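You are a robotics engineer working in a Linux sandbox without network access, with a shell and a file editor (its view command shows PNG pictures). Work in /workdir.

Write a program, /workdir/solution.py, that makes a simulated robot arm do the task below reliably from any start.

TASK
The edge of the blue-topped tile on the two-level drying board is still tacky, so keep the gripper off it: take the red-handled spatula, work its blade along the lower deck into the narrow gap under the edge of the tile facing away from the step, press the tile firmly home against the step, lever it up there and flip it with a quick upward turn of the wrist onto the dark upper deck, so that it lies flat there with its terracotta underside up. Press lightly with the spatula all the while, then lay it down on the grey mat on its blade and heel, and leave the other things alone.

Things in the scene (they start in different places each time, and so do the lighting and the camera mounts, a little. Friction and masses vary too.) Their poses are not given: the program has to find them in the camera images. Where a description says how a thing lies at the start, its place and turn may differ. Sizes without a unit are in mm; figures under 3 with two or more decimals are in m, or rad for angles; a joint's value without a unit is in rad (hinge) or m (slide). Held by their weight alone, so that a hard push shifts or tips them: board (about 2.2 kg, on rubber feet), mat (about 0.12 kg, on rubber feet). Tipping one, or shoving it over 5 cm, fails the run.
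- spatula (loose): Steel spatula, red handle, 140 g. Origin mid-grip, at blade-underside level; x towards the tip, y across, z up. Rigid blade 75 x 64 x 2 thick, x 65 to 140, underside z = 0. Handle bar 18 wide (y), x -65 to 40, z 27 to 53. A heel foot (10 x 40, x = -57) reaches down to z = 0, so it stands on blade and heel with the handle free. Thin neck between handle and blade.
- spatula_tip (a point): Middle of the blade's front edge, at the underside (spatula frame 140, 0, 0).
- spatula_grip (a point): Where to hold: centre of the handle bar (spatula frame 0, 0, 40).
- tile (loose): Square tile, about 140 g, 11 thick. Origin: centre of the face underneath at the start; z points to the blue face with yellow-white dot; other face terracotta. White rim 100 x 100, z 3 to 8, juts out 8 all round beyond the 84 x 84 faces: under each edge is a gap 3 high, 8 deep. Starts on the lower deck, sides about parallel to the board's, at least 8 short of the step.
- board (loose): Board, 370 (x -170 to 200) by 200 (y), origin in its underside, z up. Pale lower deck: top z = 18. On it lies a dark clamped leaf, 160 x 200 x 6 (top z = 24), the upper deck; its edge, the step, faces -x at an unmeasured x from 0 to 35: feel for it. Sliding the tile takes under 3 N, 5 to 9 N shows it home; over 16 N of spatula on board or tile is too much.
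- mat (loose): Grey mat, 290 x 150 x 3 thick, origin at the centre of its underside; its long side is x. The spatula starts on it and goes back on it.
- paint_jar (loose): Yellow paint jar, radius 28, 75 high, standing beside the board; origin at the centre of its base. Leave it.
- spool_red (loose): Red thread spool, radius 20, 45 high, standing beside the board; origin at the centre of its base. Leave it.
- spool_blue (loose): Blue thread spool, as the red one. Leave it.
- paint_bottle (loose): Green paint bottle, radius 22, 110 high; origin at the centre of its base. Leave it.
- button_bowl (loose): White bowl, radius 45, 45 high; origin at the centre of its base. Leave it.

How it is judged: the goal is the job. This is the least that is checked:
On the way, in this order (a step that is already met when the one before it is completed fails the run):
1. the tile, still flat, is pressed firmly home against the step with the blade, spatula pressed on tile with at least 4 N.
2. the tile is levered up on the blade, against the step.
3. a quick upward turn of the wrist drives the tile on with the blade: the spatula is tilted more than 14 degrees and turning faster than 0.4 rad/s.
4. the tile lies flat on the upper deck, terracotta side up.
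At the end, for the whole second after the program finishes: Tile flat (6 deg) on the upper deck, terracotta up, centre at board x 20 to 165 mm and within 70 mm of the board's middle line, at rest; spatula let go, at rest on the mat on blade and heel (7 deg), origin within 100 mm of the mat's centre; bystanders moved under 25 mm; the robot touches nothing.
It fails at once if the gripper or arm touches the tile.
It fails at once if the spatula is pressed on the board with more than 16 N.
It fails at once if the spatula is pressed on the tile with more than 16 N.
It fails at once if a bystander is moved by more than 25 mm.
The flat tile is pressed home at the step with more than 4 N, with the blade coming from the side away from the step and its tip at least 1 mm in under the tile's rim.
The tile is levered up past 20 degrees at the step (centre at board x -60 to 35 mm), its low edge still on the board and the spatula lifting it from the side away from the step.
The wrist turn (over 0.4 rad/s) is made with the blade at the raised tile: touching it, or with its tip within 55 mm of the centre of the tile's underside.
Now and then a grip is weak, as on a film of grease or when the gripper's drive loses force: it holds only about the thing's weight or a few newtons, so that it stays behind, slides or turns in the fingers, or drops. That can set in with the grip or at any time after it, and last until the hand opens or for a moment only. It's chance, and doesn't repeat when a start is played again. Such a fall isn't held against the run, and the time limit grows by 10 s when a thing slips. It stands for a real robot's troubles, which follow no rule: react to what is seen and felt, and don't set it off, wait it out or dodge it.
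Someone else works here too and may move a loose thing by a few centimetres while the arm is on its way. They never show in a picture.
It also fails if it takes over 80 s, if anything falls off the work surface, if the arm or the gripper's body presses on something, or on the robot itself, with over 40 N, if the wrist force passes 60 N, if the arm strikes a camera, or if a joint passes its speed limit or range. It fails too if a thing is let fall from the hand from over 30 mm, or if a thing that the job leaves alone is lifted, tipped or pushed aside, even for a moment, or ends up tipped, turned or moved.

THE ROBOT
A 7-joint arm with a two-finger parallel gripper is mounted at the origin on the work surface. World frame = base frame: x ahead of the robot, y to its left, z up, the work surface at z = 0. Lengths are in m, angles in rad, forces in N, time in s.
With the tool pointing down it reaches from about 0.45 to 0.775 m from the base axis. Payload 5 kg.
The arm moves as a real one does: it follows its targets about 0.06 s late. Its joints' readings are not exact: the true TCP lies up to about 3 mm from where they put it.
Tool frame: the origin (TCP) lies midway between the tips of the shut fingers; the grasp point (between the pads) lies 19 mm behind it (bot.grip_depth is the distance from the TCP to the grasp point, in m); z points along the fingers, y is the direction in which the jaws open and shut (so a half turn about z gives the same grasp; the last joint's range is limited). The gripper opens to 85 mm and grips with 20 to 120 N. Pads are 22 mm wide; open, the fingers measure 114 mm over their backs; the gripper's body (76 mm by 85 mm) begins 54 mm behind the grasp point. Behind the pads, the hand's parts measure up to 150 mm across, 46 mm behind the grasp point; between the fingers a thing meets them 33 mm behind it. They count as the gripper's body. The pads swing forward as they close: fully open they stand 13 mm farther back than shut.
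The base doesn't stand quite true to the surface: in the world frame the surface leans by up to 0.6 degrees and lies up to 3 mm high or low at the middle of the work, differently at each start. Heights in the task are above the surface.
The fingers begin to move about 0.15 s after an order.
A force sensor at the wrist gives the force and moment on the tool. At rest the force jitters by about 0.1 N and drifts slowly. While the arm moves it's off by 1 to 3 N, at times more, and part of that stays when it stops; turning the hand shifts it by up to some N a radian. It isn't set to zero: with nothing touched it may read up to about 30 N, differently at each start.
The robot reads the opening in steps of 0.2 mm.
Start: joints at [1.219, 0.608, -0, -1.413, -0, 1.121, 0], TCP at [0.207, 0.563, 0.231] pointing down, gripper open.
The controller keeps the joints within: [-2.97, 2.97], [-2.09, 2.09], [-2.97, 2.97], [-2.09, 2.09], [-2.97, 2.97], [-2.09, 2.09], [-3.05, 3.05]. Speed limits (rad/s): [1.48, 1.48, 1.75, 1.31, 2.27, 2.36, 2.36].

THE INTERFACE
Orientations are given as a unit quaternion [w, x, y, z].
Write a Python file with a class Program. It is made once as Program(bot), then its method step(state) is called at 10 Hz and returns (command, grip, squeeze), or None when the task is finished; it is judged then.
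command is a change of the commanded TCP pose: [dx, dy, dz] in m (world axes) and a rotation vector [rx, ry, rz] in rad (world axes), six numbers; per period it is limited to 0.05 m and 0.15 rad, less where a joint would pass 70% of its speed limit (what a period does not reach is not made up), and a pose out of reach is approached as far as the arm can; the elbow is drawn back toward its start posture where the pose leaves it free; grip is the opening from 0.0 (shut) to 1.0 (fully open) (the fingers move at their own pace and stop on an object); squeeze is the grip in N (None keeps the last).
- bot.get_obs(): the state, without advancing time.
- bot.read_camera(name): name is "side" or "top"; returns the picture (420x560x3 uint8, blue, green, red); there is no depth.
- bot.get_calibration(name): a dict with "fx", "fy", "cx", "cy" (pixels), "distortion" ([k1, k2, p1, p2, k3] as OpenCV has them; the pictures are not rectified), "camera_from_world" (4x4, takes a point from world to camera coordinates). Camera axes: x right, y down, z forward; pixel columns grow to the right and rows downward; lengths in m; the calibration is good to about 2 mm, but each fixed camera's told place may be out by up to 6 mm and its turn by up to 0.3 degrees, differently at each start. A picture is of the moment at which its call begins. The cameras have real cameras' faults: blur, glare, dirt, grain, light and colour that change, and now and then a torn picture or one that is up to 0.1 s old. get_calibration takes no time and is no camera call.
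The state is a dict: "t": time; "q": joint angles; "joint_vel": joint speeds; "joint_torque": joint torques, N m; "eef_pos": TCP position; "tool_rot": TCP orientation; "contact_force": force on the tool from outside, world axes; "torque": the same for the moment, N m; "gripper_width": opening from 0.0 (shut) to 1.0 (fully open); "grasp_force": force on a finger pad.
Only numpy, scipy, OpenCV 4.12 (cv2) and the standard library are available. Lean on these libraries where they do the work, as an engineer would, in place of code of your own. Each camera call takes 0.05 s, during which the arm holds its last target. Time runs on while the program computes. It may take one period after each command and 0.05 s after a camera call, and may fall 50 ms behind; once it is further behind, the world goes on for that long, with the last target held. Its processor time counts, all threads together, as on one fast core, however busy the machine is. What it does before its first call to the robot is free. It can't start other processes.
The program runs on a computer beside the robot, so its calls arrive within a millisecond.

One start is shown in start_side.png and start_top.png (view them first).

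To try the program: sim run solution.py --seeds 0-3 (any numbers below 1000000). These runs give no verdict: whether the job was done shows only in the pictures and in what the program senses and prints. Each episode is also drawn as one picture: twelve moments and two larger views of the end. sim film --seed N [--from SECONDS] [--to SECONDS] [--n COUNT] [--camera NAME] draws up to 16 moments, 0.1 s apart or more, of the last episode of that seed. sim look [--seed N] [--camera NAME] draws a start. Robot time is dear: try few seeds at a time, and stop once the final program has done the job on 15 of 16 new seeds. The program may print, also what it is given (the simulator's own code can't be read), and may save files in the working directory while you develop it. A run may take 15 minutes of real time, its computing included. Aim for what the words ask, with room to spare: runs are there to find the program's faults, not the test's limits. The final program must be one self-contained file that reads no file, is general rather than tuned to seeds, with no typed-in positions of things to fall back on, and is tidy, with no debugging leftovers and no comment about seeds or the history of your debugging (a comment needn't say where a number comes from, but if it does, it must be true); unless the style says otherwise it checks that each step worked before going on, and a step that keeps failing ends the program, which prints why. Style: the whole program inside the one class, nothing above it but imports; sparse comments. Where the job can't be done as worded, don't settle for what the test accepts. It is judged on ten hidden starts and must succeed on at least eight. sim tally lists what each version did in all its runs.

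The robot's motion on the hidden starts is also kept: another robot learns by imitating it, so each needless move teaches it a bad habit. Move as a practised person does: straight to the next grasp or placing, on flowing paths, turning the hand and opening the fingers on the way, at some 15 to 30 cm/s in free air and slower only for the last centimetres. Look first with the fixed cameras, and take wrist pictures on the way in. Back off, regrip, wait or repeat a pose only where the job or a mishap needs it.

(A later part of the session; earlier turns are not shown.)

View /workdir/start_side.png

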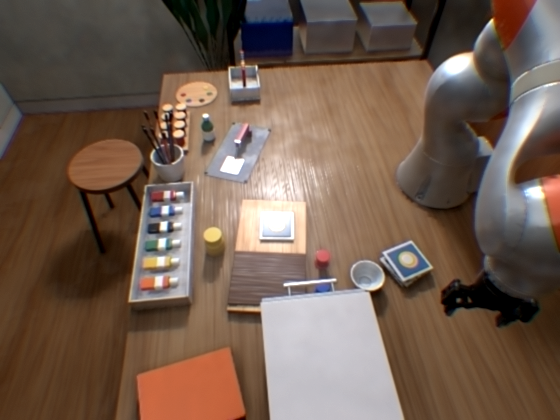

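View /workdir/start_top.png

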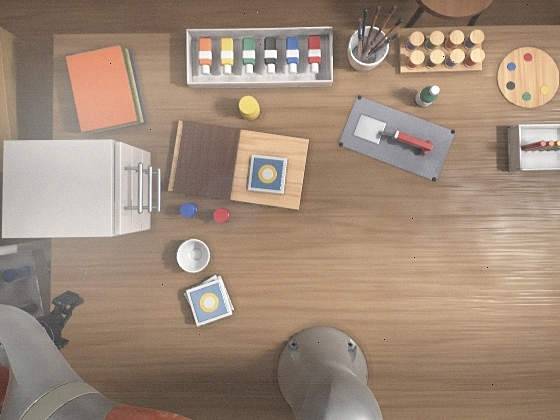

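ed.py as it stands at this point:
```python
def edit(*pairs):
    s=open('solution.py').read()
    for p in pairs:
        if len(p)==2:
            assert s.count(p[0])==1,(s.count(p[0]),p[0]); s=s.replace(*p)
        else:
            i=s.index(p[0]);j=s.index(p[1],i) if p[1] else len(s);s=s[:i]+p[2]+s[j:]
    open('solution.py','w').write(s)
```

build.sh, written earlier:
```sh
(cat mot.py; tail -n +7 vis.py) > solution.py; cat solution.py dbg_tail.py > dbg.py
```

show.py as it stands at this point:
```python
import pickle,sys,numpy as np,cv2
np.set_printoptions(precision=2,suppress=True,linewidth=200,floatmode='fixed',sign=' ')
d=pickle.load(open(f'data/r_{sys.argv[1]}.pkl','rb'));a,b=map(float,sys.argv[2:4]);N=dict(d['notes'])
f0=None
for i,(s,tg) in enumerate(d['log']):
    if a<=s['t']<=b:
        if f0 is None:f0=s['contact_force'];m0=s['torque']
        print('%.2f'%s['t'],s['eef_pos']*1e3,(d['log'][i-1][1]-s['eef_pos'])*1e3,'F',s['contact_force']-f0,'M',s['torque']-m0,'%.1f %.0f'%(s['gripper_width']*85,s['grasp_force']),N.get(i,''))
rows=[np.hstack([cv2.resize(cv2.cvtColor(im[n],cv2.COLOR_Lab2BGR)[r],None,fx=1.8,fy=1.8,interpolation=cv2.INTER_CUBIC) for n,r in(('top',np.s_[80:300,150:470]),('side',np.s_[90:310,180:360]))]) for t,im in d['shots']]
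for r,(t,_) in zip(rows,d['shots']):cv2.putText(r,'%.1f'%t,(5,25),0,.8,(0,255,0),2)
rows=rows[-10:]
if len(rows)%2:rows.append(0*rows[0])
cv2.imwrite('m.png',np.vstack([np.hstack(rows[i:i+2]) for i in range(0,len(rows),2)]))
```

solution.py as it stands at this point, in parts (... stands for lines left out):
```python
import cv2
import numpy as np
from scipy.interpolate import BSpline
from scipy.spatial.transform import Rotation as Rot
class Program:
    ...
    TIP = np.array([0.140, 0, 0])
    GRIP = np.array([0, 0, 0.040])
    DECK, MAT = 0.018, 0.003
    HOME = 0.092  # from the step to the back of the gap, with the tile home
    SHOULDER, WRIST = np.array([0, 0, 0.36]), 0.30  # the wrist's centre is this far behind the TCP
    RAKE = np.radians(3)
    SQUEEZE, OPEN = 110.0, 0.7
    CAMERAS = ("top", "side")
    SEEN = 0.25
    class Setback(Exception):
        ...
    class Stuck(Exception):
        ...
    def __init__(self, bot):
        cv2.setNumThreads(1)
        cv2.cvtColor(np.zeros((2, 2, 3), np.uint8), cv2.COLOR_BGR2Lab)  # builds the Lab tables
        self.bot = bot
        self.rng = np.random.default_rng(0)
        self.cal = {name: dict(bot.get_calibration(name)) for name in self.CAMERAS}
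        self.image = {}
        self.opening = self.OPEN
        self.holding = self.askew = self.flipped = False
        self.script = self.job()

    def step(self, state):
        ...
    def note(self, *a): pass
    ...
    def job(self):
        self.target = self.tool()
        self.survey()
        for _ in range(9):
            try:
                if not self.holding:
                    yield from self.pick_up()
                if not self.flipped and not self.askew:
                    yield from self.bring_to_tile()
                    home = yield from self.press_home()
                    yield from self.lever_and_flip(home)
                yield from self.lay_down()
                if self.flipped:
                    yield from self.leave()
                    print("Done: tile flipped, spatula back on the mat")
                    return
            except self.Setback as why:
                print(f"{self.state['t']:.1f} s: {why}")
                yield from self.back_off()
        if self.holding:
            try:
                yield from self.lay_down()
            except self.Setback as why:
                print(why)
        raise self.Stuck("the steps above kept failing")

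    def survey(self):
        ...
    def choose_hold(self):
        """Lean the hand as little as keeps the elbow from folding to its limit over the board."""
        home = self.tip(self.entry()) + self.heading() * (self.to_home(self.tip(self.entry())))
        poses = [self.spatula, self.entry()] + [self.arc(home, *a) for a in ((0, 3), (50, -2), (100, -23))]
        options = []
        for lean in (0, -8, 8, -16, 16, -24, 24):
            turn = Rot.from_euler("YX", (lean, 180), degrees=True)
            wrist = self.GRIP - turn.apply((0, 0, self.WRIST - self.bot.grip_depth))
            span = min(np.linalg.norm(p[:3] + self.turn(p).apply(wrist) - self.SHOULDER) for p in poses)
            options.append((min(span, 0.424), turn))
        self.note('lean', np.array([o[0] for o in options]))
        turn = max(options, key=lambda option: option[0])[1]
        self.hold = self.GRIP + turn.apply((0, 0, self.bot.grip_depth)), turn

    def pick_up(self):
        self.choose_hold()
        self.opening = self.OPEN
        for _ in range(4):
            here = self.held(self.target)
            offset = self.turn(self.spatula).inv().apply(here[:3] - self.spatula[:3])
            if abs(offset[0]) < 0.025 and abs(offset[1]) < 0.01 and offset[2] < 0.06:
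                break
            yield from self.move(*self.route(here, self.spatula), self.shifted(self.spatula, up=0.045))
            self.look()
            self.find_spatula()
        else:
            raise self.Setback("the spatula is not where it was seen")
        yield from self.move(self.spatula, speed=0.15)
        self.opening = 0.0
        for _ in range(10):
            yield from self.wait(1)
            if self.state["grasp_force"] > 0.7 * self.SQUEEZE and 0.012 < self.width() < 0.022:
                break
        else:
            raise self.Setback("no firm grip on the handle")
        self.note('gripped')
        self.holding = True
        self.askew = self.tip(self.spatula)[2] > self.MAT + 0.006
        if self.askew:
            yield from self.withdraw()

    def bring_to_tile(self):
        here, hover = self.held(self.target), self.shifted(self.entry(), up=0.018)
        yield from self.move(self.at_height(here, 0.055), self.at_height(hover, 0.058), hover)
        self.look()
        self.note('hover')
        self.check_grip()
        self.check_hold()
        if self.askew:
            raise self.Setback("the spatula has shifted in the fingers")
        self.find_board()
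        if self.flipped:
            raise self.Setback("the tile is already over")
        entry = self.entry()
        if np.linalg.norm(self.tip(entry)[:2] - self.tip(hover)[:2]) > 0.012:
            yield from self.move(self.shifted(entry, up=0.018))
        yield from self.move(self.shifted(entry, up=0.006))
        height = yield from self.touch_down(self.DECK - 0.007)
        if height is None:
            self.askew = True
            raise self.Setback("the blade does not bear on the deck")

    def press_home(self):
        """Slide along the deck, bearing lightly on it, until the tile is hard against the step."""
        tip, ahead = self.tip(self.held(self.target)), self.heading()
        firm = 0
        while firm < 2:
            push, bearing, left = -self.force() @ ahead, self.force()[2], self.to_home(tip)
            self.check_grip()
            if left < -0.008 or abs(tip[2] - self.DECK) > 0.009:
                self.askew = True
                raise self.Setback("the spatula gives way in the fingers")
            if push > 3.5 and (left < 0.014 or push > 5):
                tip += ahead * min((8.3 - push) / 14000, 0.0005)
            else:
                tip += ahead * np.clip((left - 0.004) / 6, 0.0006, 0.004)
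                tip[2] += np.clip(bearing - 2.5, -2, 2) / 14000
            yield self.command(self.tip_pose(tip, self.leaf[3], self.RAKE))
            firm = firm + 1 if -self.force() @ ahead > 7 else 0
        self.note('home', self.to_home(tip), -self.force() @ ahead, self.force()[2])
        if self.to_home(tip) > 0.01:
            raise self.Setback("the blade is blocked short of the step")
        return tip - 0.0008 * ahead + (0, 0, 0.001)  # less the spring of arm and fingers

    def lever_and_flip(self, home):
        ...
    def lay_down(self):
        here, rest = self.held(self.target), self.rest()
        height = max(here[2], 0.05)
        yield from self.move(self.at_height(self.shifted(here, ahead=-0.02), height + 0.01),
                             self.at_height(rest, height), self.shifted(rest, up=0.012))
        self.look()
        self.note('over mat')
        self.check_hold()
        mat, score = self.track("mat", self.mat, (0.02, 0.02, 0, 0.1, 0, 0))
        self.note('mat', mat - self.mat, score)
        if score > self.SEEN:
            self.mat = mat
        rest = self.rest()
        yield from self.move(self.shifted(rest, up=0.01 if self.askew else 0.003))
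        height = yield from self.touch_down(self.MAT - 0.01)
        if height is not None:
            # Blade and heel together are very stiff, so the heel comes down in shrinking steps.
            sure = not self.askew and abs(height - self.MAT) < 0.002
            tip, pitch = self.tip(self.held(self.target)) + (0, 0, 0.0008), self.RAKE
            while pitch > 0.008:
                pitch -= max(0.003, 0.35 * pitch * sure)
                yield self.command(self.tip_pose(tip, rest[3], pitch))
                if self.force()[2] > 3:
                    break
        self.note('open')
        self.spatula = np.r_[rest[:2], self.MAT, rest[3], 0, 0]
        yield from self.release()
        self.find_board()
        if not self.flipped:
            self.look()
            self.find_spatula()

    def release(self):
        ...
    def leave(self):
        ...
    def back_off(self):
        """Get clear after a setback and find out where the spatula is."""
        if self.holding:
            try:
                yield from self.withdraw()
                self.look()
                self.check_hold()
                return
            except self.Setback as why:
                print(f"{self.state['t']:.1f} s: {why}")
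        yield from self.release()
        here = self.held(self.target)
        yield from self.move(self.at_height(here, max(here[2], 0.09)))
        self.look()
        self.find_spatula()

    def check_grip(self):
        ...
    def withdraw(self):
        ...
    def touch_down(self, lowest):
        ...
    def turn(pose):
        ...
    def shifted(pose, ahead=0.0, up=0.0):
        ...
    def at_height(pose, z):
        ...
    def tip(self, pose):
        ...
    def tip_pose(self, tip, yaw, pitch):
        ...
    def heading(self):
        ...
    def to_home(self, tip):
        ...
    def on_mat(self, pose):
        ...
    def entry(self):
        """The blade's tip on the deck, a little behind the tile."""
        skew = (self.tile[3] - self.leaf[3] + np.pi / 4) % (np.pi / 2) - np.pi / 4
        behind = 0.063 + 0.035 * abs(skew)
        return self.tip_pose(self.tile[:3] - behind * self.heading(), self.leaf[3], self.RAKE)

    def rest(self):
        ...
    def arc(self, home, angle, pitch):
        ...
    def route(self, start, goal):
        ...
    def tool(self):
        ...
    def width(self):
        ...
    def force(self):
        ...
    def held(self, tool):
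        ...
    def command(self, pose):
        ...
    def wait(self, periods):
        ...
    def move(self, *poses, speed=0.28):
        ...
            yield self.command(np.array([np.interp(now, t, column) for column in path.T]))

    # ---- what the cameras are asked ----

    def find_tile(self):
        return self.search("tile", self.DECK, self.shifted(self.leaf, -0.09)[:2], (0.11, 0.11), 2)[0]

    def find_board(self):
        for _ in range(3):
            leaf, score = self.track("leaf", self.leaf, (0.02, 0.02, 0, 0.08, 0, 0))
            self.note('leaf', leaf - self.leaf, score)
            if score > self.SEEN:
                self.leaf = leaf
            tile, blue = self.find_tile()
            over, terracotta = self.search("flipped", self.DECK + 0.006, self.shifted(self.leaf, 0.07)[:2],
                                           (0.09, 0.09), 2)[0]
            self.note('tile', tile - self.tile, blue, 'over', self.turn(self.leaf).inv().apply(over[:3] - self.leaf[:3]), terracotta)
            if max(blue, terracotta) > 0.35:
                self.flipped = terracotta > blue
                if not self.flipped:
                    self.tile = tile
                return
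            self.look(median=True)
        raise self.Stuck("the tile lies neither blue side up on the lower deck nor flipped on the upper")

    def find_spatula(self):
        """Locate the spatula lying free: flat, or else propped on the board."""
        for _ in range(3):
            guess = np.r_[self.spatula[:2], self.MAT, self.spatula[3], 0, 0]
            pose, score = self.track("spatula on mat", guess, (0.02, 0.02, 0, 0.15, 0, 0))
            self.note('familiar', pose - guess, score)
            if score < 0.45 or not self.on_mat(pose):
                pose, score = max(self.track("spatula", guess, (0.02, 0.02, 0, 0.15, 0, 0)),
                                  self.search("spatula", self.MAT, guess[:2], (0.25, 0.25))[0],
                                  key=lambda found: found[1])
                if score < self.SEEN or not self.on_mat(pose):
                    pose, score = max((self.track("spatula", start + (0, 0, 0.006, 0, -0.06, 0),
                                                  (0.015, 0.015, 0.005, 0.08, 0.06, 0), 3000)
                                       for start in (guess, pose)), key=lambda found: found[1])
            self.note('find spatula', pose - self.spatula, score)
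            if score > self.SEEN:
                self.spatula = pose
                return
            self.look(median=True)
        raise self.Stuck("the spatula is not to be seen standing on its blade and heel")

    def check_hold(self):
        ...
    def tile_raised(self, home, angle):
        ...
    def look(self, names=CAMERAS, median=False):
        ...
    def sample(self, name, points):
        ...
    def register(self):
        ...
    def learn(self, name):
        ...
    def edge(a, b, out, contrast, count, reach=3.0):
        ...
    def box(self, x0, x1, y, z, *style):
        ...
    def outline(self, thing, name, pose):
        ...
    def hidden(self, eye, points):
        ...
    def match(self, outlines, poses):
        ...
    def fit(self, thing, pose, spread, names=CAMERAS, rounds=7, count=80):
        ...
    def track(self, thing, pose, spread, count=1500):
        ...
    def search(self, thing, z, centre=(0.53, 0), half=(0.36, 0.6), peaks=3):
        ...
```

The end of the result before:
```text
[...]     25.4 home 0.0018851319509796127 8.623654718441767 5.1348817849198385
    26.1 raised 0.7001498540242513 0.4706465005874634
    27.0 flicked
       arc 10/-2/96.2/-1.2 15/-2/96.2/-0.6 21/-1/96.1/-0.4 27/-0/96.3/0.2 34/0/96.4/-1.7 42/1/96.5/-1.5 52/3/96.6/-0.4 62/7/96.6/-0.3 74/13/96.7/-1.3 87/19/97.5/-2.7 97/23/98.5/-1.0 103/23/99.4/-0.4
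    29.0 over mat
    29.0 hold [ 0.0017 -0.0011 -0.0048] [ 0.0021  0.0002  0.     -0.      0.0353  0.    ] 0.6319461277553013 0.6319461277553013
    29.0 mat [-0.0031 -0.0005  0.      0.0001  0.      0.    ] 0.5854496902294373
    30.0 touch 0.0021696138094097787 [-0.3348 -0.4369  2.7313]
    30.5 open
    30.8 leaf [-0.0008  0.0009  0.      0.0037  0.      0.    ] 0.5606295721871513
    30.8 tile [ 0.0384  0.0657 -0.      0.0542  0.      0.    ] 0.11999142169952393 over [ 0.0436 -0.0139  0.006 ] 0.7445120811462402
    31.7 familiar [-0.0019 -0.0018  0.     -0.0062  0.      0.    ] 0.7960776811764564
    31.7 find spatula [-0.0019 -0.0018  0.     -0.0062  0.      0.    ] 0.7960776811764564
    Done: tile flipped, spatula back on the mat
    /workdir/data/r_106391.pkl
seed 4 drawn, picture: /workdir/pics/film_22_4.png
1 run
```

```bash
cd /workdir; sed -i 's/rows=rows\[-10:\]/rows=rows[:8]/' show.py; python3 show.py 3545 12.6 13.4;python3 show.py 3545 14.3 15.8; python3 show.py 106391 14.8 16.2
```

View /workdir/m.png

```text
12.68 [ 496.93 -211.71   37.20] [-0.07  0.04 -0.40] F [ 0.00  0.00  0.00] M [ 0.00  0.00  0.00] 15.4 108 
12.78 [ 496.94 -211.69   36.42] [-0.09  0.02 -0.39] F [ 0.31  0.36 -0.29] M [ 0.01 -0.02 -0.00] 15.4 108 
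12.88 [ 496.94 -211.71   35.64] [-0.09  0.03 -0.41] F [ 0.03  0.34 -0.16] M [ 0.02 -0.02 -0.01] 15.4 108 
12.98 [ 496.94 -211.69   34.83] [-0.09  0.02 -0.40] F [ 0.14 -0.12 -0.53] M [ 0.02 -0.01 -0.00] 15.4 108 
13.08 [ 497.01 -211.69   34.09] [-0.15  0.01 -0.46] F [ 0.92  1.44  4.40] M [ 0.04  0.08 -0.04] 15.4 108 touch
13.18 [ 497.06 -211.68   34.00] [-0.26 -0.06  0.01] F [ 0.25  1.16  5.64] M [-0.09  0.25 -0.04] 15.4 108 open
13.28 [ 497.00 -211.77   34.20] [-0.20  0.03 -0.19] F [ 0.29  1.46  5.22] M [ 0.02  0.19 -0.05] 15.4 108 
13.38 [ 496.93 -211.81   34.13] [-0.13  0.07 -0.12] F [-0.11 -0.06  0.97] M [-0.02  0.02 -0.02] 21.3 0 
14.38 [ 495.62 -215.04   24.38] [-0.13  0.05 -0.08] F [ 0.00  0.00  0.00] M [ 0.00  0.00  0.00] 23.9 0 
14.48 [ 495.66 -215.05   24.61] [-0.17  0.06 -0.31] F [-2.34  1.00 10.53] M [ 0.32  0.55  0.05] 16.2 107 gripped
14.58 [ 495.56 -214.98   25.81] [-0.05  0.03  1.21] F [-0.35  0.60 -1.65] M [ 0.00 -0.02  0.00] 16.0 107 
14.68 [ 495.57 -214.61   31.25] [ 0.14  0.19  3.79] F [-0.05 -0.18 -1.27] M [ 0.02  0.01 -0.01] 17.0 55 
14.78 [ 496.22 -213.05   41.83] [ 0.54  1.28  5.97] F [-0.80 -0.19 -1.28] M [-0.01 -0.02 -0.01] 17.4 27 
14.88 [ 498.37 -207.92   55.54] [ 1.36  3.67  6.60] F [-0.23 -0.31 -1.82] M [-0.03 -0.01 -0.01] 17.4 27 
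14.98 [ 502.73 -197.26   67.96] [ 2.32  6.57  4.70] F [-1.56 -1.04 -0.98] M [-0.02 -0.01 -0.02] 17.4 27 
15.08 [ 508.75 -182.12   75.34] [ 2.68  7.74  1.86] F [-0.79 -0.32 -0.37] M [-0.01 -0.01 -0.01] 17.4 27 
15.18 [ 515.17 -165.52   77.77] [ 2.71  7.73  0.16] F [-0.47  1.21 -1.10] M [-0.01 -0.01 -0.02] 17.4 27 
15.28 [ 521.28 -149.58   77.69] [ 2.48  6.97 -0.41] F [-0.54  0.67 -0.06] M [-0.00 -0.01 -0.01] 17.4 27 
15.38 [ 526.43 -136.15   76.34] [ 1.86  5.28 -0.98] F [-0.31  0.47 -0.41] M [ 0.01 -0.00 -0.02] 17.4 27 
15.48 [ 530.17 -126.32   73.60] [ 1.26  3.60 -1.62] F [-0.53 -0.24 -0.19] M [ 0.01  0.00 -0.03] 17.4 27 
15.58 [ 532.44 -120.39   69.46] [ 0.51  1.65 -2.27] F [-0.14  0.37 -1.15] M [ 0.02 -0.01 -0.02] 17.4 27 
15.68 [ 533.13 -118.32   65.77] [-0.01 -0.01 -1.17] F [ 0.42  0.39 -0.97] M [ 0.03  0.01  0.00] 17.4 27 hover
14.85 [515.67 -97.04  40.29] [ 0.03 -0.05 -1.11] F [ 0.00  0.00  0.00] M [ 0.00  0.00  0.00] 59.5 0 
14.95 [515.74 -97.07  39.21] [-0.05 -0.03 -0.04] F [ 0.05  0.21  0.11] M [-0.01 -0.00  0.01] 59.5 0 
15.05 [515.83 -97.07  39.29] [-0.14 -0.03 -0.12] F [ 0.24 -0.13 -0.12] M [-0.02 -0.02 -0.01] 53.7 0 
15.15 [515.82 -97.12  39.31] [-0.13  0.02 -0.13] F [ 0.05 -0.02  0.03] M [-0.03 -0.01  0.00] 38.9 0 
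15.25 [515.81 -97.13  39.31] [-0.11  0.03 -0.13] F [ 0.15  0.13 -0.03] M [-0.02 -0.01  0.00] 23.9 0 
15.35 [515.99 -97.14  39.49] [-0.29  0.04 -0.31] F [-0.36 -0.34  7.89] M [ 0.19  0.16  0.11] 16.0 108 gripped
15.45 [515.77 -98.12  39.60] [-0.41 -1.06 -0.14] F [ 0.27  1.62  3.40] M [ 0.28 -0.02  0.00] 16.0 108 
15.55 [ 514.92 -102.37   40.25] [-0.56 -3.00  0.47] F [ 0.11 -0.02 -1.62] M [-0.10  0.01 -0.00] 16.0 107 
15.65 [ 513.55 -110.48   42.85] [-0.78 -4.65  1.76] F [ 0.23  0.87 -1.55] M [-0.03 -0.01  0.02] 16.0 107 
15.75 [ 512.08 -119.44   48.37] [-0.60 -3.57  3.19] F [-0.65  0.18 -1.78] M [-0.03 -0.00  0.00] 16.0 107 
15.85 [ 511.29 -124.89   54.69] [-0.30 -1.14  2.46] F [-0.17 -0.29 -0.93] M [-0.07 -0.00  0.01] 16.0 107 
15.95 [ 511.08 -126.58   58.44] [-0.20 -0.13  0.73] F [ 0.15  0.11 -1.68] M [-0.05 -0.01  0.01] 16.0 107 
16.05 [ 510.80 -127.73   60.32] [-0.24 -0.80  0.75] F [-0.48  0.30 -1.84] M [-0.04 -0.00  0.02] 16.0 107 
16.15 [ 509.93 -131.49   63.60] [-0.65 -2.76  2.09] F [-0.47  0.44 -0.92] M [-0.04  0.02  0.01] 16.5 84
```

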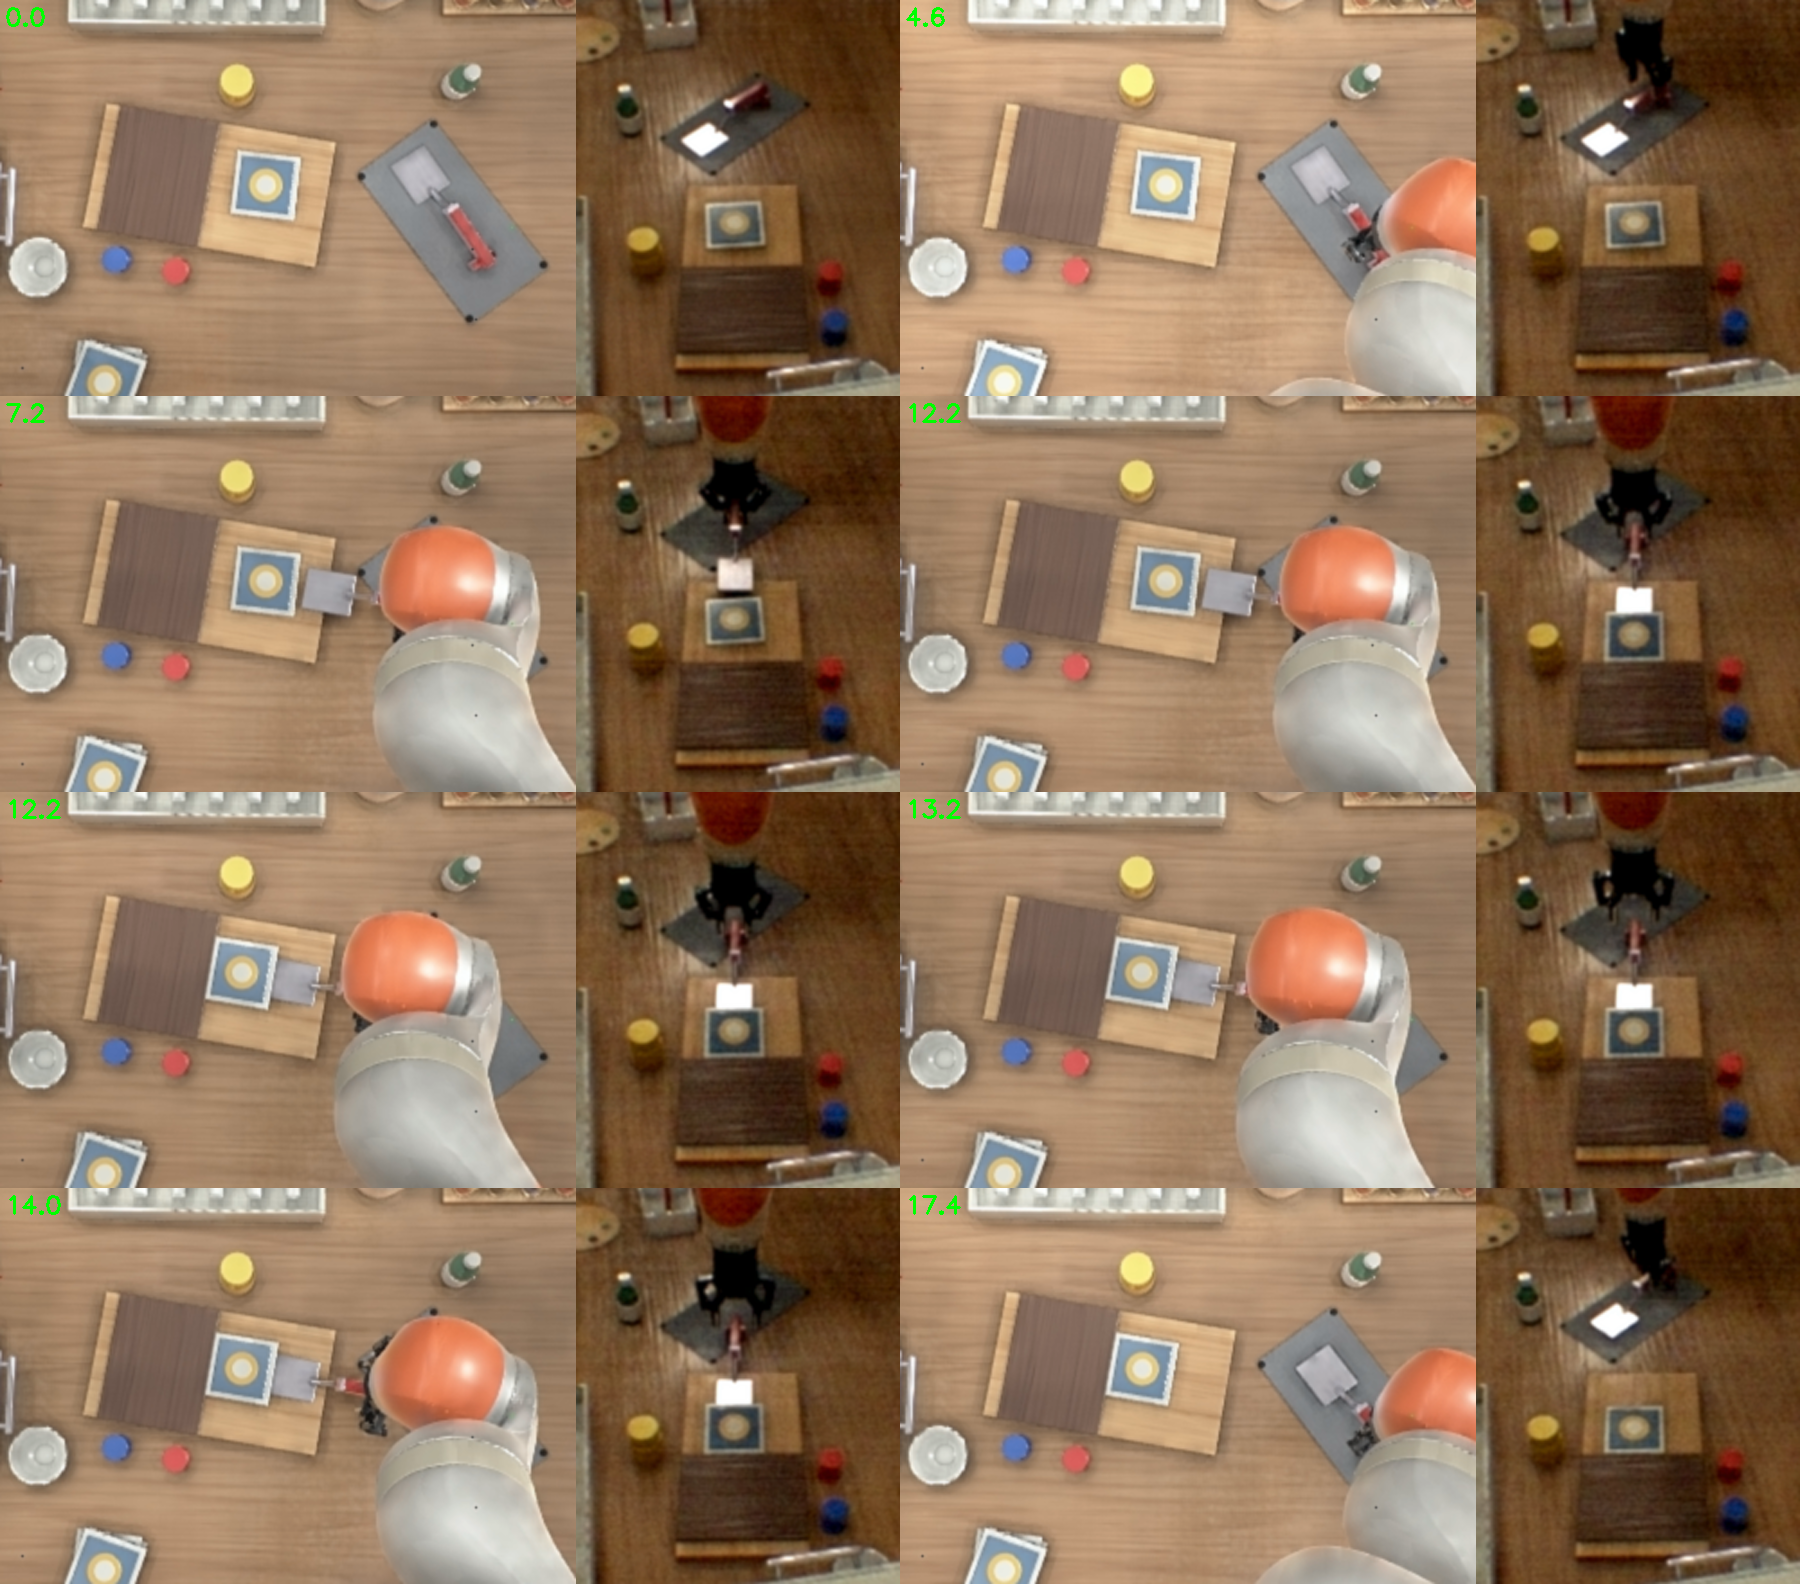

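```bash
cd /workdir; python3 - <<'E'
from ed import edit
edit(
('''                    yield from self.bring_to_tile()
''','''                yield from self.lay_down()
''','''                    for command in self.turn_tile_over():
                        yield command
                        self.check_grip()
'''),
('''    def bring_to_tile(self):''','''    def turn_tile_over(self):
        yield from self.bring_to_tile()
        home = yield from self.press_home()
        yield from self.lever_and_flip(home)

    def bring_to_tile(self):'''),
('''            self.check_grip()
            if left''','''            if left'''),
('''        self.note('hover')
        self.check_grip()
''','''        self.note('hover')
'''),
('''        mat, score = self.track("mat"''','''        rest = self.rest()
        yield''','''        self.find_mat()
'''),
('''    def find_board(self):''','''    def find_mat(self):
        mat, score = self.track("mat", self.mat, (0.02, 0.02, 0, 0.1, 0, 0))
        self.note('mat', mat - self.mat, score)
        if score > self.SEEN:
            self.mat = mat

    def find_board(self):'''),
('''            if score < 0.45 or not''','''            if not self.on_mat(pose):
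                self.find_mat()
            if score < 0.55 or not'''),
('behind = 0.063','behind = 0.061'),
('''                yield from self.withdraw()
                self.look()''','''                if self.to_home(self.tip(self.held(self.target))) < self.to_home(self.tip(self.entry())) - 0.003:
                    yield from self.withdraw()
                yield from self.wait(1)
                self.look()'''),
('''        height = max(here[2], 0.05)
''','''        self.look()
''','''        height, vias = max(here[2], 0.05), []
        if not self.on_mat(self.at_height(here, self.MAT)):
            vias = [self.at_height(self.shifted(here, ahead=-0.02), height + 0.01), self.at_height(rest, height)]
        yield from self.move(*vias, self.shifted(rest, up=0.012))
'''),
('''        self.opening = self.OPEN
        self.holding = self.askew = self.flipped = False
''','''        self.opening = self.OPEN
        self.holding = self.flipped = False
        self.askew = False  # the grip is not to be trusted: regrip on the mat before working
'''),
('''        home = self.tip(self.entry()) + self.heading() * (self.to_home(self.tip(self.entry())))
''','''        tip = self.tip(self.entry())
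        home = tip + self.to_home(tip) * self.heading()
'''),
)
E
sh build.sh; cat dbg.py > drop.py; cat >> drop.py <<'E'
_B2=Program
class Program(_B2):
    # harness: report a low pad force in mid-flick and falsify the in-hand pitch by 14 degrees
    count=None
    def lever_and_flip(s,*a):
        if s.count is None:s.count=0
        return (yield from super().lever_and_flip(*a))
    def check_hold(s):
        if s.count and s.count<999:
            s.count=1000;r=Rot.from_euler('Y',-14,degrees=True)
            s.hold=s.GRIP+r.apply(s.hold[0]-s.GRIP)+(.006,0,.003),r*s.hold[1]
        super().check_hold()
    def step(s,st):
        if s.count is not None:
            s.count+=1
            if s.count==11: st=dict(st,grasp_force=27.)
        return super().step(st)
E
sim run drop.py --seeds 5
```

```bash
cd /workdir; sim run dbg.py --seeds 20-25 > o.txt; grep -v -E "gaps|find spatula|gripped|hover|over mat|open|flicked|drawn| mat \[" o.txt | sed -E 's/([0-9]\.[0-9]{4})[0-9]+/\1/g'
```

```text
seed 5: ran (49.04 s, 1.84 s of it while the program computed)
  peaks (forces smoothed over 0.04 s; joint_speed as a share of its limit): {'wrist_N': 8.61, 'joint_speed': 0.71}
  printed:
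    0.0 survey 0.5159833090645927 0.6771086851755778 0.6699062585830688
    0.0 gaps [-0.0043 -0.0037  0.    ] [-0.003  -0.0024  0.    ]
    0.0 spatula [ 0.4433 -0.2677  0.003  -2.0469  0.      0.    ] 0.3018016067205691
    0.0 lean [0.424 0.424 0.424 0.424 0.424 0.424 0.424]
    5.5 familiar [ 0.0048 -0.0027  0.      0.1149  0.      0.    ] 0.091378555
    5.5 mat [ 0.0013 -0.0013  0.      0.0115  0.      0.    ] 0.622720668190404
    5.5 find spatula [ 0.0277  0.054  -0.      3.0757  0.      0.    ] 0.41208173578435725
    9.0 familiar [-0.0143 -0.0127  0.     -0.2362  0.      0.    ] 0.2783088472154405
    9.0 find spatula [-0.0207 -0.0381 -0.      0.0084  0.      0.    ] 0.3942409590178845
    9.7 familiar [-0.0233 -0.0562 -0.     -0.1674  0.      0.    ] 0.289179695977105
    9.7 mat [-0.0018  0.0016  0.     -0.013   0.      0.    ] 0.682996928691864
    9.7 find spatula [-0.0133 -0.0231 -0.0033 -3.2257  0.0415  0.    ] 0.39465563905005363
    13.3 familiar [0.0066 0.0083 0.     0.1381 0.     0.    ] 0.7316045125325521
    13.3 mat [ 0.0004 -0.0005  0.      0.003   0.      0.    ] 0.6626828908920288
    13.3 find spatula [ 0.037   0.0599  0.0033  3.2721 -0.0415  0.    ] 0.32610463161094516
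    13.3 s: the spatula is not where it was seen
    14.2 familiar [-0.0175 -0.012  -0.     -0.2981  0.      0.    ] 0.28592554728190106
    14.2 find spatula [ 0.  0. -0.  0.  0.  0.] 0.3338169023102405
    14.2 lean [0.424 0.424 0.424 0.424 0.424 0.424 0.424]
    17.5 familiar [-0.0226  0.006   0.     -0.5673  0.      0.    ] 0.4066888093948364
    17.5 find spatula [-0.0033  0.0019 -0.     -0.0137  0.      0.    ] 0.3337724241491866
    19.3 s: no firm grip on the handle
    20.5 familiar [-0.0141 -0.0117 -0.     -0.3693  0.      0.    ] 0.3288844687039735
    20.5 find spatula [0. 0. 0. 0. 0. 0.] 0.3474031531292459
    20.5 lean [0.424 0.424 0.424 0.424 0.424 0.424 0.424]
    21.2 familiar [-0.0141 -0.0133  0.     -0.2806  0.      0.    ] 0.3258411407470703
    21.2 find spatula [0. 0. 0. 0. 0. 0.] 0.3624239834872159
    23.0 s: no firm grip on the handle
    24.2 familiar [-0.014  -0.0131  0.     -0.2882  0.      0.    ] 0.31503178278605143
    24.2 find spatula [-0.0039  0.0051  0.0179 -0.0422  0.0955  0.    ] 0.3879101794698964
    24.2 lean [0.424 0.424 0.424 0.424 0.424 0.424 0.424]
    25.0 familiar [-0.0102 -0.0184 -0.     -0.2502  0.      0.    ] 0.3987056847774621
    25.0 find spatula [ 0.0043 -0.0061 -0.0179  0.114  -0.0955  0.    ] 0.36569602534456075
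    25.8 familiar [-0.0194 -0.0016  0.     -0.5582  0.      0.    ] 0.3666855645558191
    25.8 find spatula [-0.0005  0.0011  0.     -0.0689  0.      0.    ] 0.35863792195039634
    27.5 s: no firm grip on the handle
    28.7 familiar [-0.0193 -0.0028 -0.     -0.5046  0.      0.    ] 0.38171283534315764
    28.7 find spatula [ 0.0002 -0.     -0.     -0.0028  0.      0.    ] 0.35023575934810913
    28.7 lean [0.424 0.424 0.424 0.424 0.424 0.424 0.424]
    29.5 familiar [-0.0205 -0.0014  0.     -0.5267  0.      0.    ] 0.4092107772827148
    29.5 find spatula [ 0.0026 -0.0015  0.      0.0283  0.      0.    ] 0.35803670594186493
    31.2 s: no firm grip on the handle
    32.4 familiar [-0.0211 -0.0038  0.     -0.4877  0.      0.    ] 0.3552349459740423
    32.4 find spatula [-0.0026  0.0015 -0.     -0.0279  0.      0.    ] 0.35284274557362433
    32.4 lean [0.424 0.424 0.424 0.424 0.424 0.424 0.424]
    33.1 familiar [-0.0236  0.0017  0.     -0.5876  0.      0.    ] 0.4403079350789388
    33.1 find spatula [-0.0052  0.0057  0.0213 -0.061   0.1443  0.    ] 0.4281190814393939
    35.0 s: no firm grip on the handle
    36.1 familiar [-0.0147 -0.0008  0.     -0.5212  0.      0.    ] 0.429665167354843
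    36.1 find spatula [ 0.0128 -0.0072 -0.0213 -0.179  -0.1443  0.    ] 0.37799644470214844
    36.1 lean [0.424 0.424 0.424 0.424 0.424 0.424 0.424]
    37.1 familiar [-0.0472 -0.0162  0.     -0.3898  0.      0.    ] 0.5351899464925131
    37.1 find spatula [ 0.0004 -0.0002 -0.      0.002   0.      0.    ] 0.3775649070739746
    38.8 s: no firm grip on the handle
    40.0 familiar [-0.0322  0.0055 -0.     -0.3864  0.      0.    ] 0.4412291844685872
    40.0 find spatula [-0.0001 -0.     -0.     -0.0033  0.      0.    ] 0.37740414178193504
    40.0 lean [0.424 0.424 0.424 0.424 0.424 0.424 0.424]
    40.8 familiar [-0.0277  0.0077  0.     -0.3103  0.      0.    ] 0.4397289202763484
    40.8 find spatula [-0.0001 -0.0001 -0.      0.0035  0.      0.    ] 0.3752031766451322
    42.5 s: no firm grip on the handle
    43.7 familiar [-0.0283  0.0023  0.     -0.2999  0.      0.    ] 0.41571589383212004
    43.7 find spatula [-0.0001  0.0001  0.     -0.0025  0.      0.    ] 0.3712172437070021
    43.7 lean [0.424 0.424 0.424 0.424 0.424 0.424 0.424]
    44.5 familiar [-0.0318  0.0079 -0.     -0.4163  0.      0.    ] 0.44307738084059495
    44.5 find spatula [ 0.0004 -0.      0.      0.0003  0.      0.    ] 0.37491503628817474
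    46.3 s: no firm grip on the handle
    47.5 familiar [-0.0489 -0.0127 -0.     -0.4099  0.      0.    ] 0.5217555064075398
    47.5 find spatula [-0.0059  0.0004 -0.      0.2722  0.      0.    ] 0.3713425530327691
    Stopped: the steps above kept failing
    /workdir/data/r_19392.pkl
seed 5 drawn, picture: /workdir/pics/film_23_5.png
1 run
```

```text
seed 20: ran (28.66 s, 0.41 s of it while the program computed)
  peaks (forces smoothed over 0.04 s; joint_speed as a share of its limit): {'wrist_N': 16.61, 'joint_speed': 0.65}
  printed:
    0.0 survey 0.5523 0.7184 0.5605
    0.0 spatula [ 0.4209 -0.2045  0.003   0.9002  0.      0.    ] 0.7097
    0.0 lean [0.424 0.424 0.424 0.424 0.424 0.424 0.424]
    4.4 familiar [-0.0004  0.0008  0.     -0.0072  0.      0.    ] 0.8577
    5.9 s: the grip has gone weak
    6.0 hold [ 0.0002 -0.0049 -0.0087] [ 0.0042 -0.0026  0.      0.      0.062   0.    ] 0.6850 0.6850
    6.0 hold [-0.0016 -0.0063 -0.0238] [ 0.0042 -0.005  -0.0153  0.      0.0605  0.    ] 0.4745 0.7239
    6.9 hold [ 0.0021  0.0006 -0.0018] [ 0.001   0.002  -0.      0.      0.0138  0.    ] 0.7194 0.7194
    8.4 touch 0.0047 [-3.132   1.6479 16.8703]
    8.9 leaf [-0.0023 -0.002   0.      0.0043  0.      0.    ] 0.5802
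    8.9 tile [-0.001  -0.0024  0.      0.0002  0.      0.    ] 0.7683 over [ 0.1474 -0.0091  0.006 ] 0.1115
    8.9 familiar [-0.0003 -0.0031 -0.     -0.0023  0.      0.    ] 0.8513
    8.9 lean [0.424 0.424 0.424 0.424 0.424 0.424 0.424]
    10.3 s: the grip has gone weak
    10.4 hold [ 0.0004 -0.0087 -0.0013] [ 0.0068 -0.0055 -0.     -0.      0.0091  0.    ] 0.7317 0.7317
    10.9 hold [ 0.0001  0.001  -0.0009] [-0.0006  0.0007  0.      0.      0.0066  0.    ] 0.7386 0.7386
    13.5 touch -0.0037 [-1.0803  0.9928  4.0824]
    14.0 leaf [-0.0063  0.0038  0.     -0.0024  0.      0.    ] 0.5682
    14.0 tile [-0.0061  0.0041 -0.      0.0026  0.      0.    ] 0.7634 over [0.1477 0.0096 0.006 ] 0.1116
    14.0 familiar [-0.0017  0.003  -0.     -0.0436  0.      0.    ] 0.8539
    14.0 lean [0.424  0.424  0.424  0.424  0.424  0.4224 0.424 ]
    16.5 hold [0.0027 0.0055 0.0012] [-0.0055  0.0027  0.     -0.     -0.0078  0.    ] 0.7590 0.7590
    16.5 leaf [ 0.0061 -0.0025  0.     -0.0015  0.      0.    ] 0.5941
    16.5 tile [ 0.0055 -0.0026  0.     -0.0083  0.      0.    ] 0.7245 over [ 0.1476 -0.01    0.006 ] 0.1147
    18.1 touch 0.0162 [-0.3451 -0.7947  3.1041]
    21.0 home 0.0026 8.4299 4.6312
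    21.7 raised 0.7243 0.5441
       arc 10/-2/96.1/-0.3 15/-2/96.2/-1.5 21/-1/96.1/-0.6 27/-0/96.2/-1.2 34/0/96.3/-0.4 42/1/96.4/-0.6 52/3/96.5/1.0 62/7/96.6/1.4 74/13/96.7/0.0 87/19/97.5/0.2 97/23/98.5/-0.2 103/23/99.5/0.9
    24.6 hold [ 0.0026 -0.0051 -0.0005] [ 0.0055 -0.0016  0.      0.      0.0046  0.    ] 0.7274 0.7274
    25.6 touch 0.0024 [-0.5134 -0.1934  2.9225]
    26.4 leaf [-0.0068 -0.0014  0.      0.0019  0.      0.    ] 0.4352
    26.4 tile [ 0.0505  0.07    0.     -0.0164  0.      0.    ] 0.1541 over [ 0.0543 -0.018   0.006 ] 0.7322
    27.3 familiar [ 0.0009 -0.0017 -0.      0.0241  0.      0.    ] 0.8668
    Done: tile flipped, spatula back on the mat
    /workdir/data/r_99142.pkl
seed 21: ran (10.48 s, 0.38 s of it while the program computed)
  peaks (forces smoothed over 0.04 s; joint_speed as a share of its limit): {'wrist_N': 10.45, 'joint_speed': 0.45}
  printed:
    0.0 survey 0.5287 0.3999 0.5711
    0.0 spatula [ 0.3724 -0.3503  0.003   1.0264  0.      0.    ] 0.6693
    0.0 lean [0.424 0.424 0.424 0.424 0.424 0.424 0.424]
    4.9 familiar [-0.0023  0.0032  0.     -0.0462  0.      0.    ] 0.7462
    7.8 hold [-0.0049 -0.0005 -0.0089] [-0.0005 -0.0046  0.      0.      0.062   0.    ] 0.6156 0.6156
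    7.8 hold [-0.0037 -0.0004 -0.0074] [-0.0003 -0.0035  0.      0.      0.0514  0.    ] 0.5990 0.5990
    7.8 leaf [ 0.001  -0.0008  0.     -0.0053  0.      0.    ] 0.3620
    7.8 tile [0.0025 0.0006 0.     0.0066 0.     0.    ] 0.3340 over [0.0259 0.0095 0.006 ] 0.0926
    7.8 leaf [0. 0. 0. 0. 0. 0.] 0.3623
    7.8 tile [0.0024 0.0007 0.     0.009  0.     0.    ] 0.3332 over [0.0264 0.0088 0.006 ] 0.0875
    7.8 leaf [ 0.0006 -0.0001  0.     -0.0001  0.      0.    ] 0.3614
    7.8 tile [0.0021 0.0009 0.     0.0148 0.     0.    ] 0.3322 over [0.1207 0.0056 0.006 ] 0.1152
    Stopped: the tile lies neither blue side up on the lower deck nor flipped on the upper
    /workdir/data/r_58814.pkl
seed 22: ran (19.56 s, 0.41 s of it while the program computed)
  peaks (forces smoothed over 0.04 s; joint_speed as a share of its limit): {'wrist_N': 9.03, 'joint_speed': 0.44}
  printed:
    0.0 survey 0.6066 0.7671 0.6477
    0.0 spatula [ 0.5101 -0.2858  0.003   1.0005  0.      0.    ] 0.5461
    0.0 lean [0.424 0.424 0.424 0.424 0.424 0.424 0.424]
    4.6 familiar [-0.0023  0.0005 -0.     -0.0284  0.      0.    ] 0.7874
    7.2 hold [-0.0009  0.0024 -0.0042] [-0.0023 -0.0011 -0.      0.      0.03    0.    ] 0.5568 0.5568
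    7.2 leaf [ 0.0027 -0.0012 -0.     -0.0005  0.      0.    ] 0.6262
    7.2 tile [ 0.0023 -0.0003 -0.     -0.0094  0.      0.    ] 0.7430 over [0.043  0.0414 0.006 ] 0.1200
    8.7 touch 0.0169 [-0.2634 -0.782   2.1746]
    12.0 home 0.0019 7.7456 4.6103
    12.7 raised 0.7380 0.4951
       arc 10/-2/96.2/-1.5 15/-2/96.2/-0.5 21/-1/96.2/-1.5 27/-0/96.3/-1.5 34/0/96.3/-1.5 42/1/96.5/-1.0 51/3/96.6/-1.5 62/7/96.8/-1.0 74/13/96.9/-1.0 87/19/97.6/-0.6 97/23/98.5/-1.2 103/23/99.4/-0.5
    15.5 hold [ 0.001  -0.0026 -0.0039] [ 0.0028 -0.0004  0.      0.      0.0283  0.    ] 0.6323 0.6323
    16.5 touch 0.0021 [-0.5092 -0.09    2.6078]
    17.3 leaf [-0.0028 -0.0004 -0.      0.0001  0.      0.    ] 0.5616
    17.3 tile [-0.039   0.1307  0.     -0.1354  0.      0.    ] 0.1284 over [ 0.0437 -0.0027  0.006 ] 0.7435
    18.2 familiar [ 0.0003 -0.0023  0.      0.0122  0.      0.    ] 0.7853
    Done: tile flipped, spatula back on the mat
    /workdir/data/r_37740.pkl
seed 23: ran (19.64 s, 0.39 s of it while the program computed)
  peaks (forces smoothed over 0.04 s; joint_speed as a share of its limit): {'wrist_N': 9.37, 'joint_speed': 0.53}
  printed:
    0.0 survey 0.5488 0.5216 0.5867
    0.0 spatula [ 0.5298 -0.3658  0.003   0.7937  0.      0.    ] 0.6357
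    0.0 lean [0.424 0.424 0.424 0.424 0.424 0.424 0.424]
    4.9 familiar [-0.     -0.0005  0.      0.0028  0.      0.    ] 0.8051
    7.7 hold [-0.0005 -0.0001 -0.0024] [ 0.0001 -0.0005  0.      0.      0.0167  0.    ] 0.6306 0.6306
    7.7 leaf [ 0.0027 -0.0017  0.     -0.0156  0.      0.    ] 0.5316
    7.7 tile [ 0.0001 -0.     -0.      0.0005  0.      0.    ] 0.5143 over [ 0.0386 -0.0147  0.006 ] 0.0924
    9.3 touch 0.0160 [-0.6283 -0.5489  3.0182]
    11.8 home 0.0033 8.8177 4.9487
    12.5 raised 0.7190 0.4586
       arc 10/-2/96.1/-1.5 15/-2/96.2/-0.7 21/-1/96.1/-0.5 27/-0/96.3/-0.4 34/0/96.3/-1.2 42/1/96.5/-0.5 52/3/96.5/-0.1 62/7/96.7/0.2 74/13/96.8/-0.7 87/19/97.6/-0.4 97/23/98.4/-0.9 103/23/99.4/1.1
    15.5 hold [ 0.0023 -0.0043  0.0008] [ 0.0046 -0.0015  0.     -0.     -0.0048  0.    ] 0.6605 0.6605
    16.5 touch 0.0024 [-0.7014 -0.4559  3.3122]
    17.3 leaf [-0.0056  0.008   0.      0.0237  0.      0.    ] 0.4974
    17.3 tile [0.0463 0.1092 0.     0.0282 0.     0.    ] 0.1003 over [ 0.0435 -0.0172  0.006 ] 0.7469
    18.2 familiar [-0.0017 -0.0012  0.     -0.011   0.      0.    ] 0.8114
    Done: tile flipped, spatula back on the mat
    /workdir/data/r_120267.pkl
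seed 24: ran (18.97 s, 0.42 s of it while the program computed)
  peaks (forces smoothed over 0.04 s; joint_speed as a share of its limit): {'wrist_N': 11.32, 'joint_speed': 0.52}
  printed:
    0.0 survey 0.4865 0.4877 0.5075
    0.0 spatula [ 0.4216 -0.3182  0.003   1.0625  0.      0.    ] 0.7194
    0.0 lean [0.424 0.424 0.424 0.424 0.424 0.424 0.424]
    4.8 familiar [-0.0012  0.0001  0.     -0.0094  0.      0.    ] 0.8009
    7.3 hold [-0.0005  0.0013 -0.0029] [-0.0013 -0.0005 -0.     -0.      0.0207  0.    ] 0.6188 0.6188
    7.3 leaf [ 0.0005 -0.0008  0.      0.0065  0.      0.    ] 0.6225
    7.3 tile [ 0.0011  0.0007  0.     -0.002   0.      0.    ] 0.6726 over [ 0.035 -0.021  0.006] 0.0643
    8.6 touch 0.0181 [-0.1185 -0.5551  3.1423]
    11.5 home 0.0016 8.2047 5.0808
    12.2 raised 0.6550 0.4465
       arc 10/-2/96.2/-0.4 15/-2/96.2/-1.9 21/-1/96.2/-1.7 27/-0/96.3/-0.5 34/0/96.3/-1.6 42/1/96.5/-0.8 51/3/96.6/-0.4 62/7/96.7/1.3 74/13/96.8/0.5 87/19/97.5/0.1 97/23/98.6/-1.4 103/23/99.5/0.0
    14.9 hold [ 0.0017  0.0004 -0.0018] [ 0.0003  0.0018  0.     -0.      0.0133  0.    ] 0.7331 0.7331
    15.9 touch 0.0020 [-0.4046 -0.6302  2.6255]
    16.7 leaf [-0.0002  0.0001  0.     -0.006   0.      0.    ] 0.5117
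    16.7 tile [-0.0918  0.1119 -0.      0.0249  0.      0.    ] 0.1107 over [0.0455 0.0145 0.006 ] 0.7050
    17.6 familiar [-0.0004 -0.0011  0.     -0.0044  0.      0.    ] 0.8717
    Done: tile flipped, spatula back on the mat
    /workdir/data/r_15573.pkl
seed 25: ran (21.14 s, 0.39 s of it while the program computed)
  peaks (forces smoothed over 0.04 s; joint_speed as a share of its limit): {'wrist_N': 8.44, 'joint_speed': 0.61}
  printed:
    0.0 survey 0.5854 0.7650 0.6369
    0.0 spatula [ 0.5389 -0.3541  0.003   0.8152  0.      0.    ] 0.3171
    0.0 lean [0.424 0.424 0.424 0.424 0.424 0.424 0.424]
    4.9 familiar [ 0.0021 -0.0014  0.      0.0313  0.      0.    ] 0.7276
    7.6 hold [ 0.004   0.0006 -0.0015] [ 0.0002  0.0041 -0.      0.      0.0119  0.    ] 0.5810 0.5810
    7.6 leaf [-0.0005 -0.0047  0.     -0.0002  0.      0.    ] 0.6441
    7.6 tile [ 0.     -0.004   0.      0.0002  0.      0.    ] 0.7740 over [0.0396 0.0609 0.006 ] 0.1469
    9.0 touch 0.0177 [ 0.2144 -0.8173  2.1213]
    11.2 home 0.0046 8.0834 4.4887
    11.9 raised 0.7502 0.5716
       arc 10/-2/96.1/-0.7 15/-2/96.2/-0.8 21/-1/96.1/-0.4 27/-0/96.3/-0.8 34/0/96.3/-1.6 42/1/96.4/-0.9 52/3/96.6/0.7 62/7/96.6/-0.5 74/13/96.7/-1.5 87/19/97.5/-0.2 97/23/98.5/-1.4 103/23/99.4/0.1
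    14.8 hold [-0.0008 -0.0019  0.0008] [ 0.0006 -0.002   0.     -0.     -0.0061  0.    ] 0.2341 0.2341
    14.8 hold [-0.0002 -0.0024  0.0005] [ 0.0014 -0.0019  0.     -0.     -0.0036  0.    ] 0.2492 0.2492
    17.0 touch 0.0018 [-0.4712 -0.4515  2.5803]
    18.8 leaf [0.0009 0.0026 0.     0.0004 0.     0.    ] 0.5814
    18.8 tile [ 0.0481  0.1169 -0.     -0.0653  0.      0.    ] 0.2292 over [ 0.0448 -0.0024  0.006 ] 0.7438
    19.7 familiar [-0.0043 -0.0016  0.      0.0677  0.      0.    ] 0.7166
    Done: tile flipped, spatula back on the mat
    /workdir/data/r_9128.pkl
6 run
```

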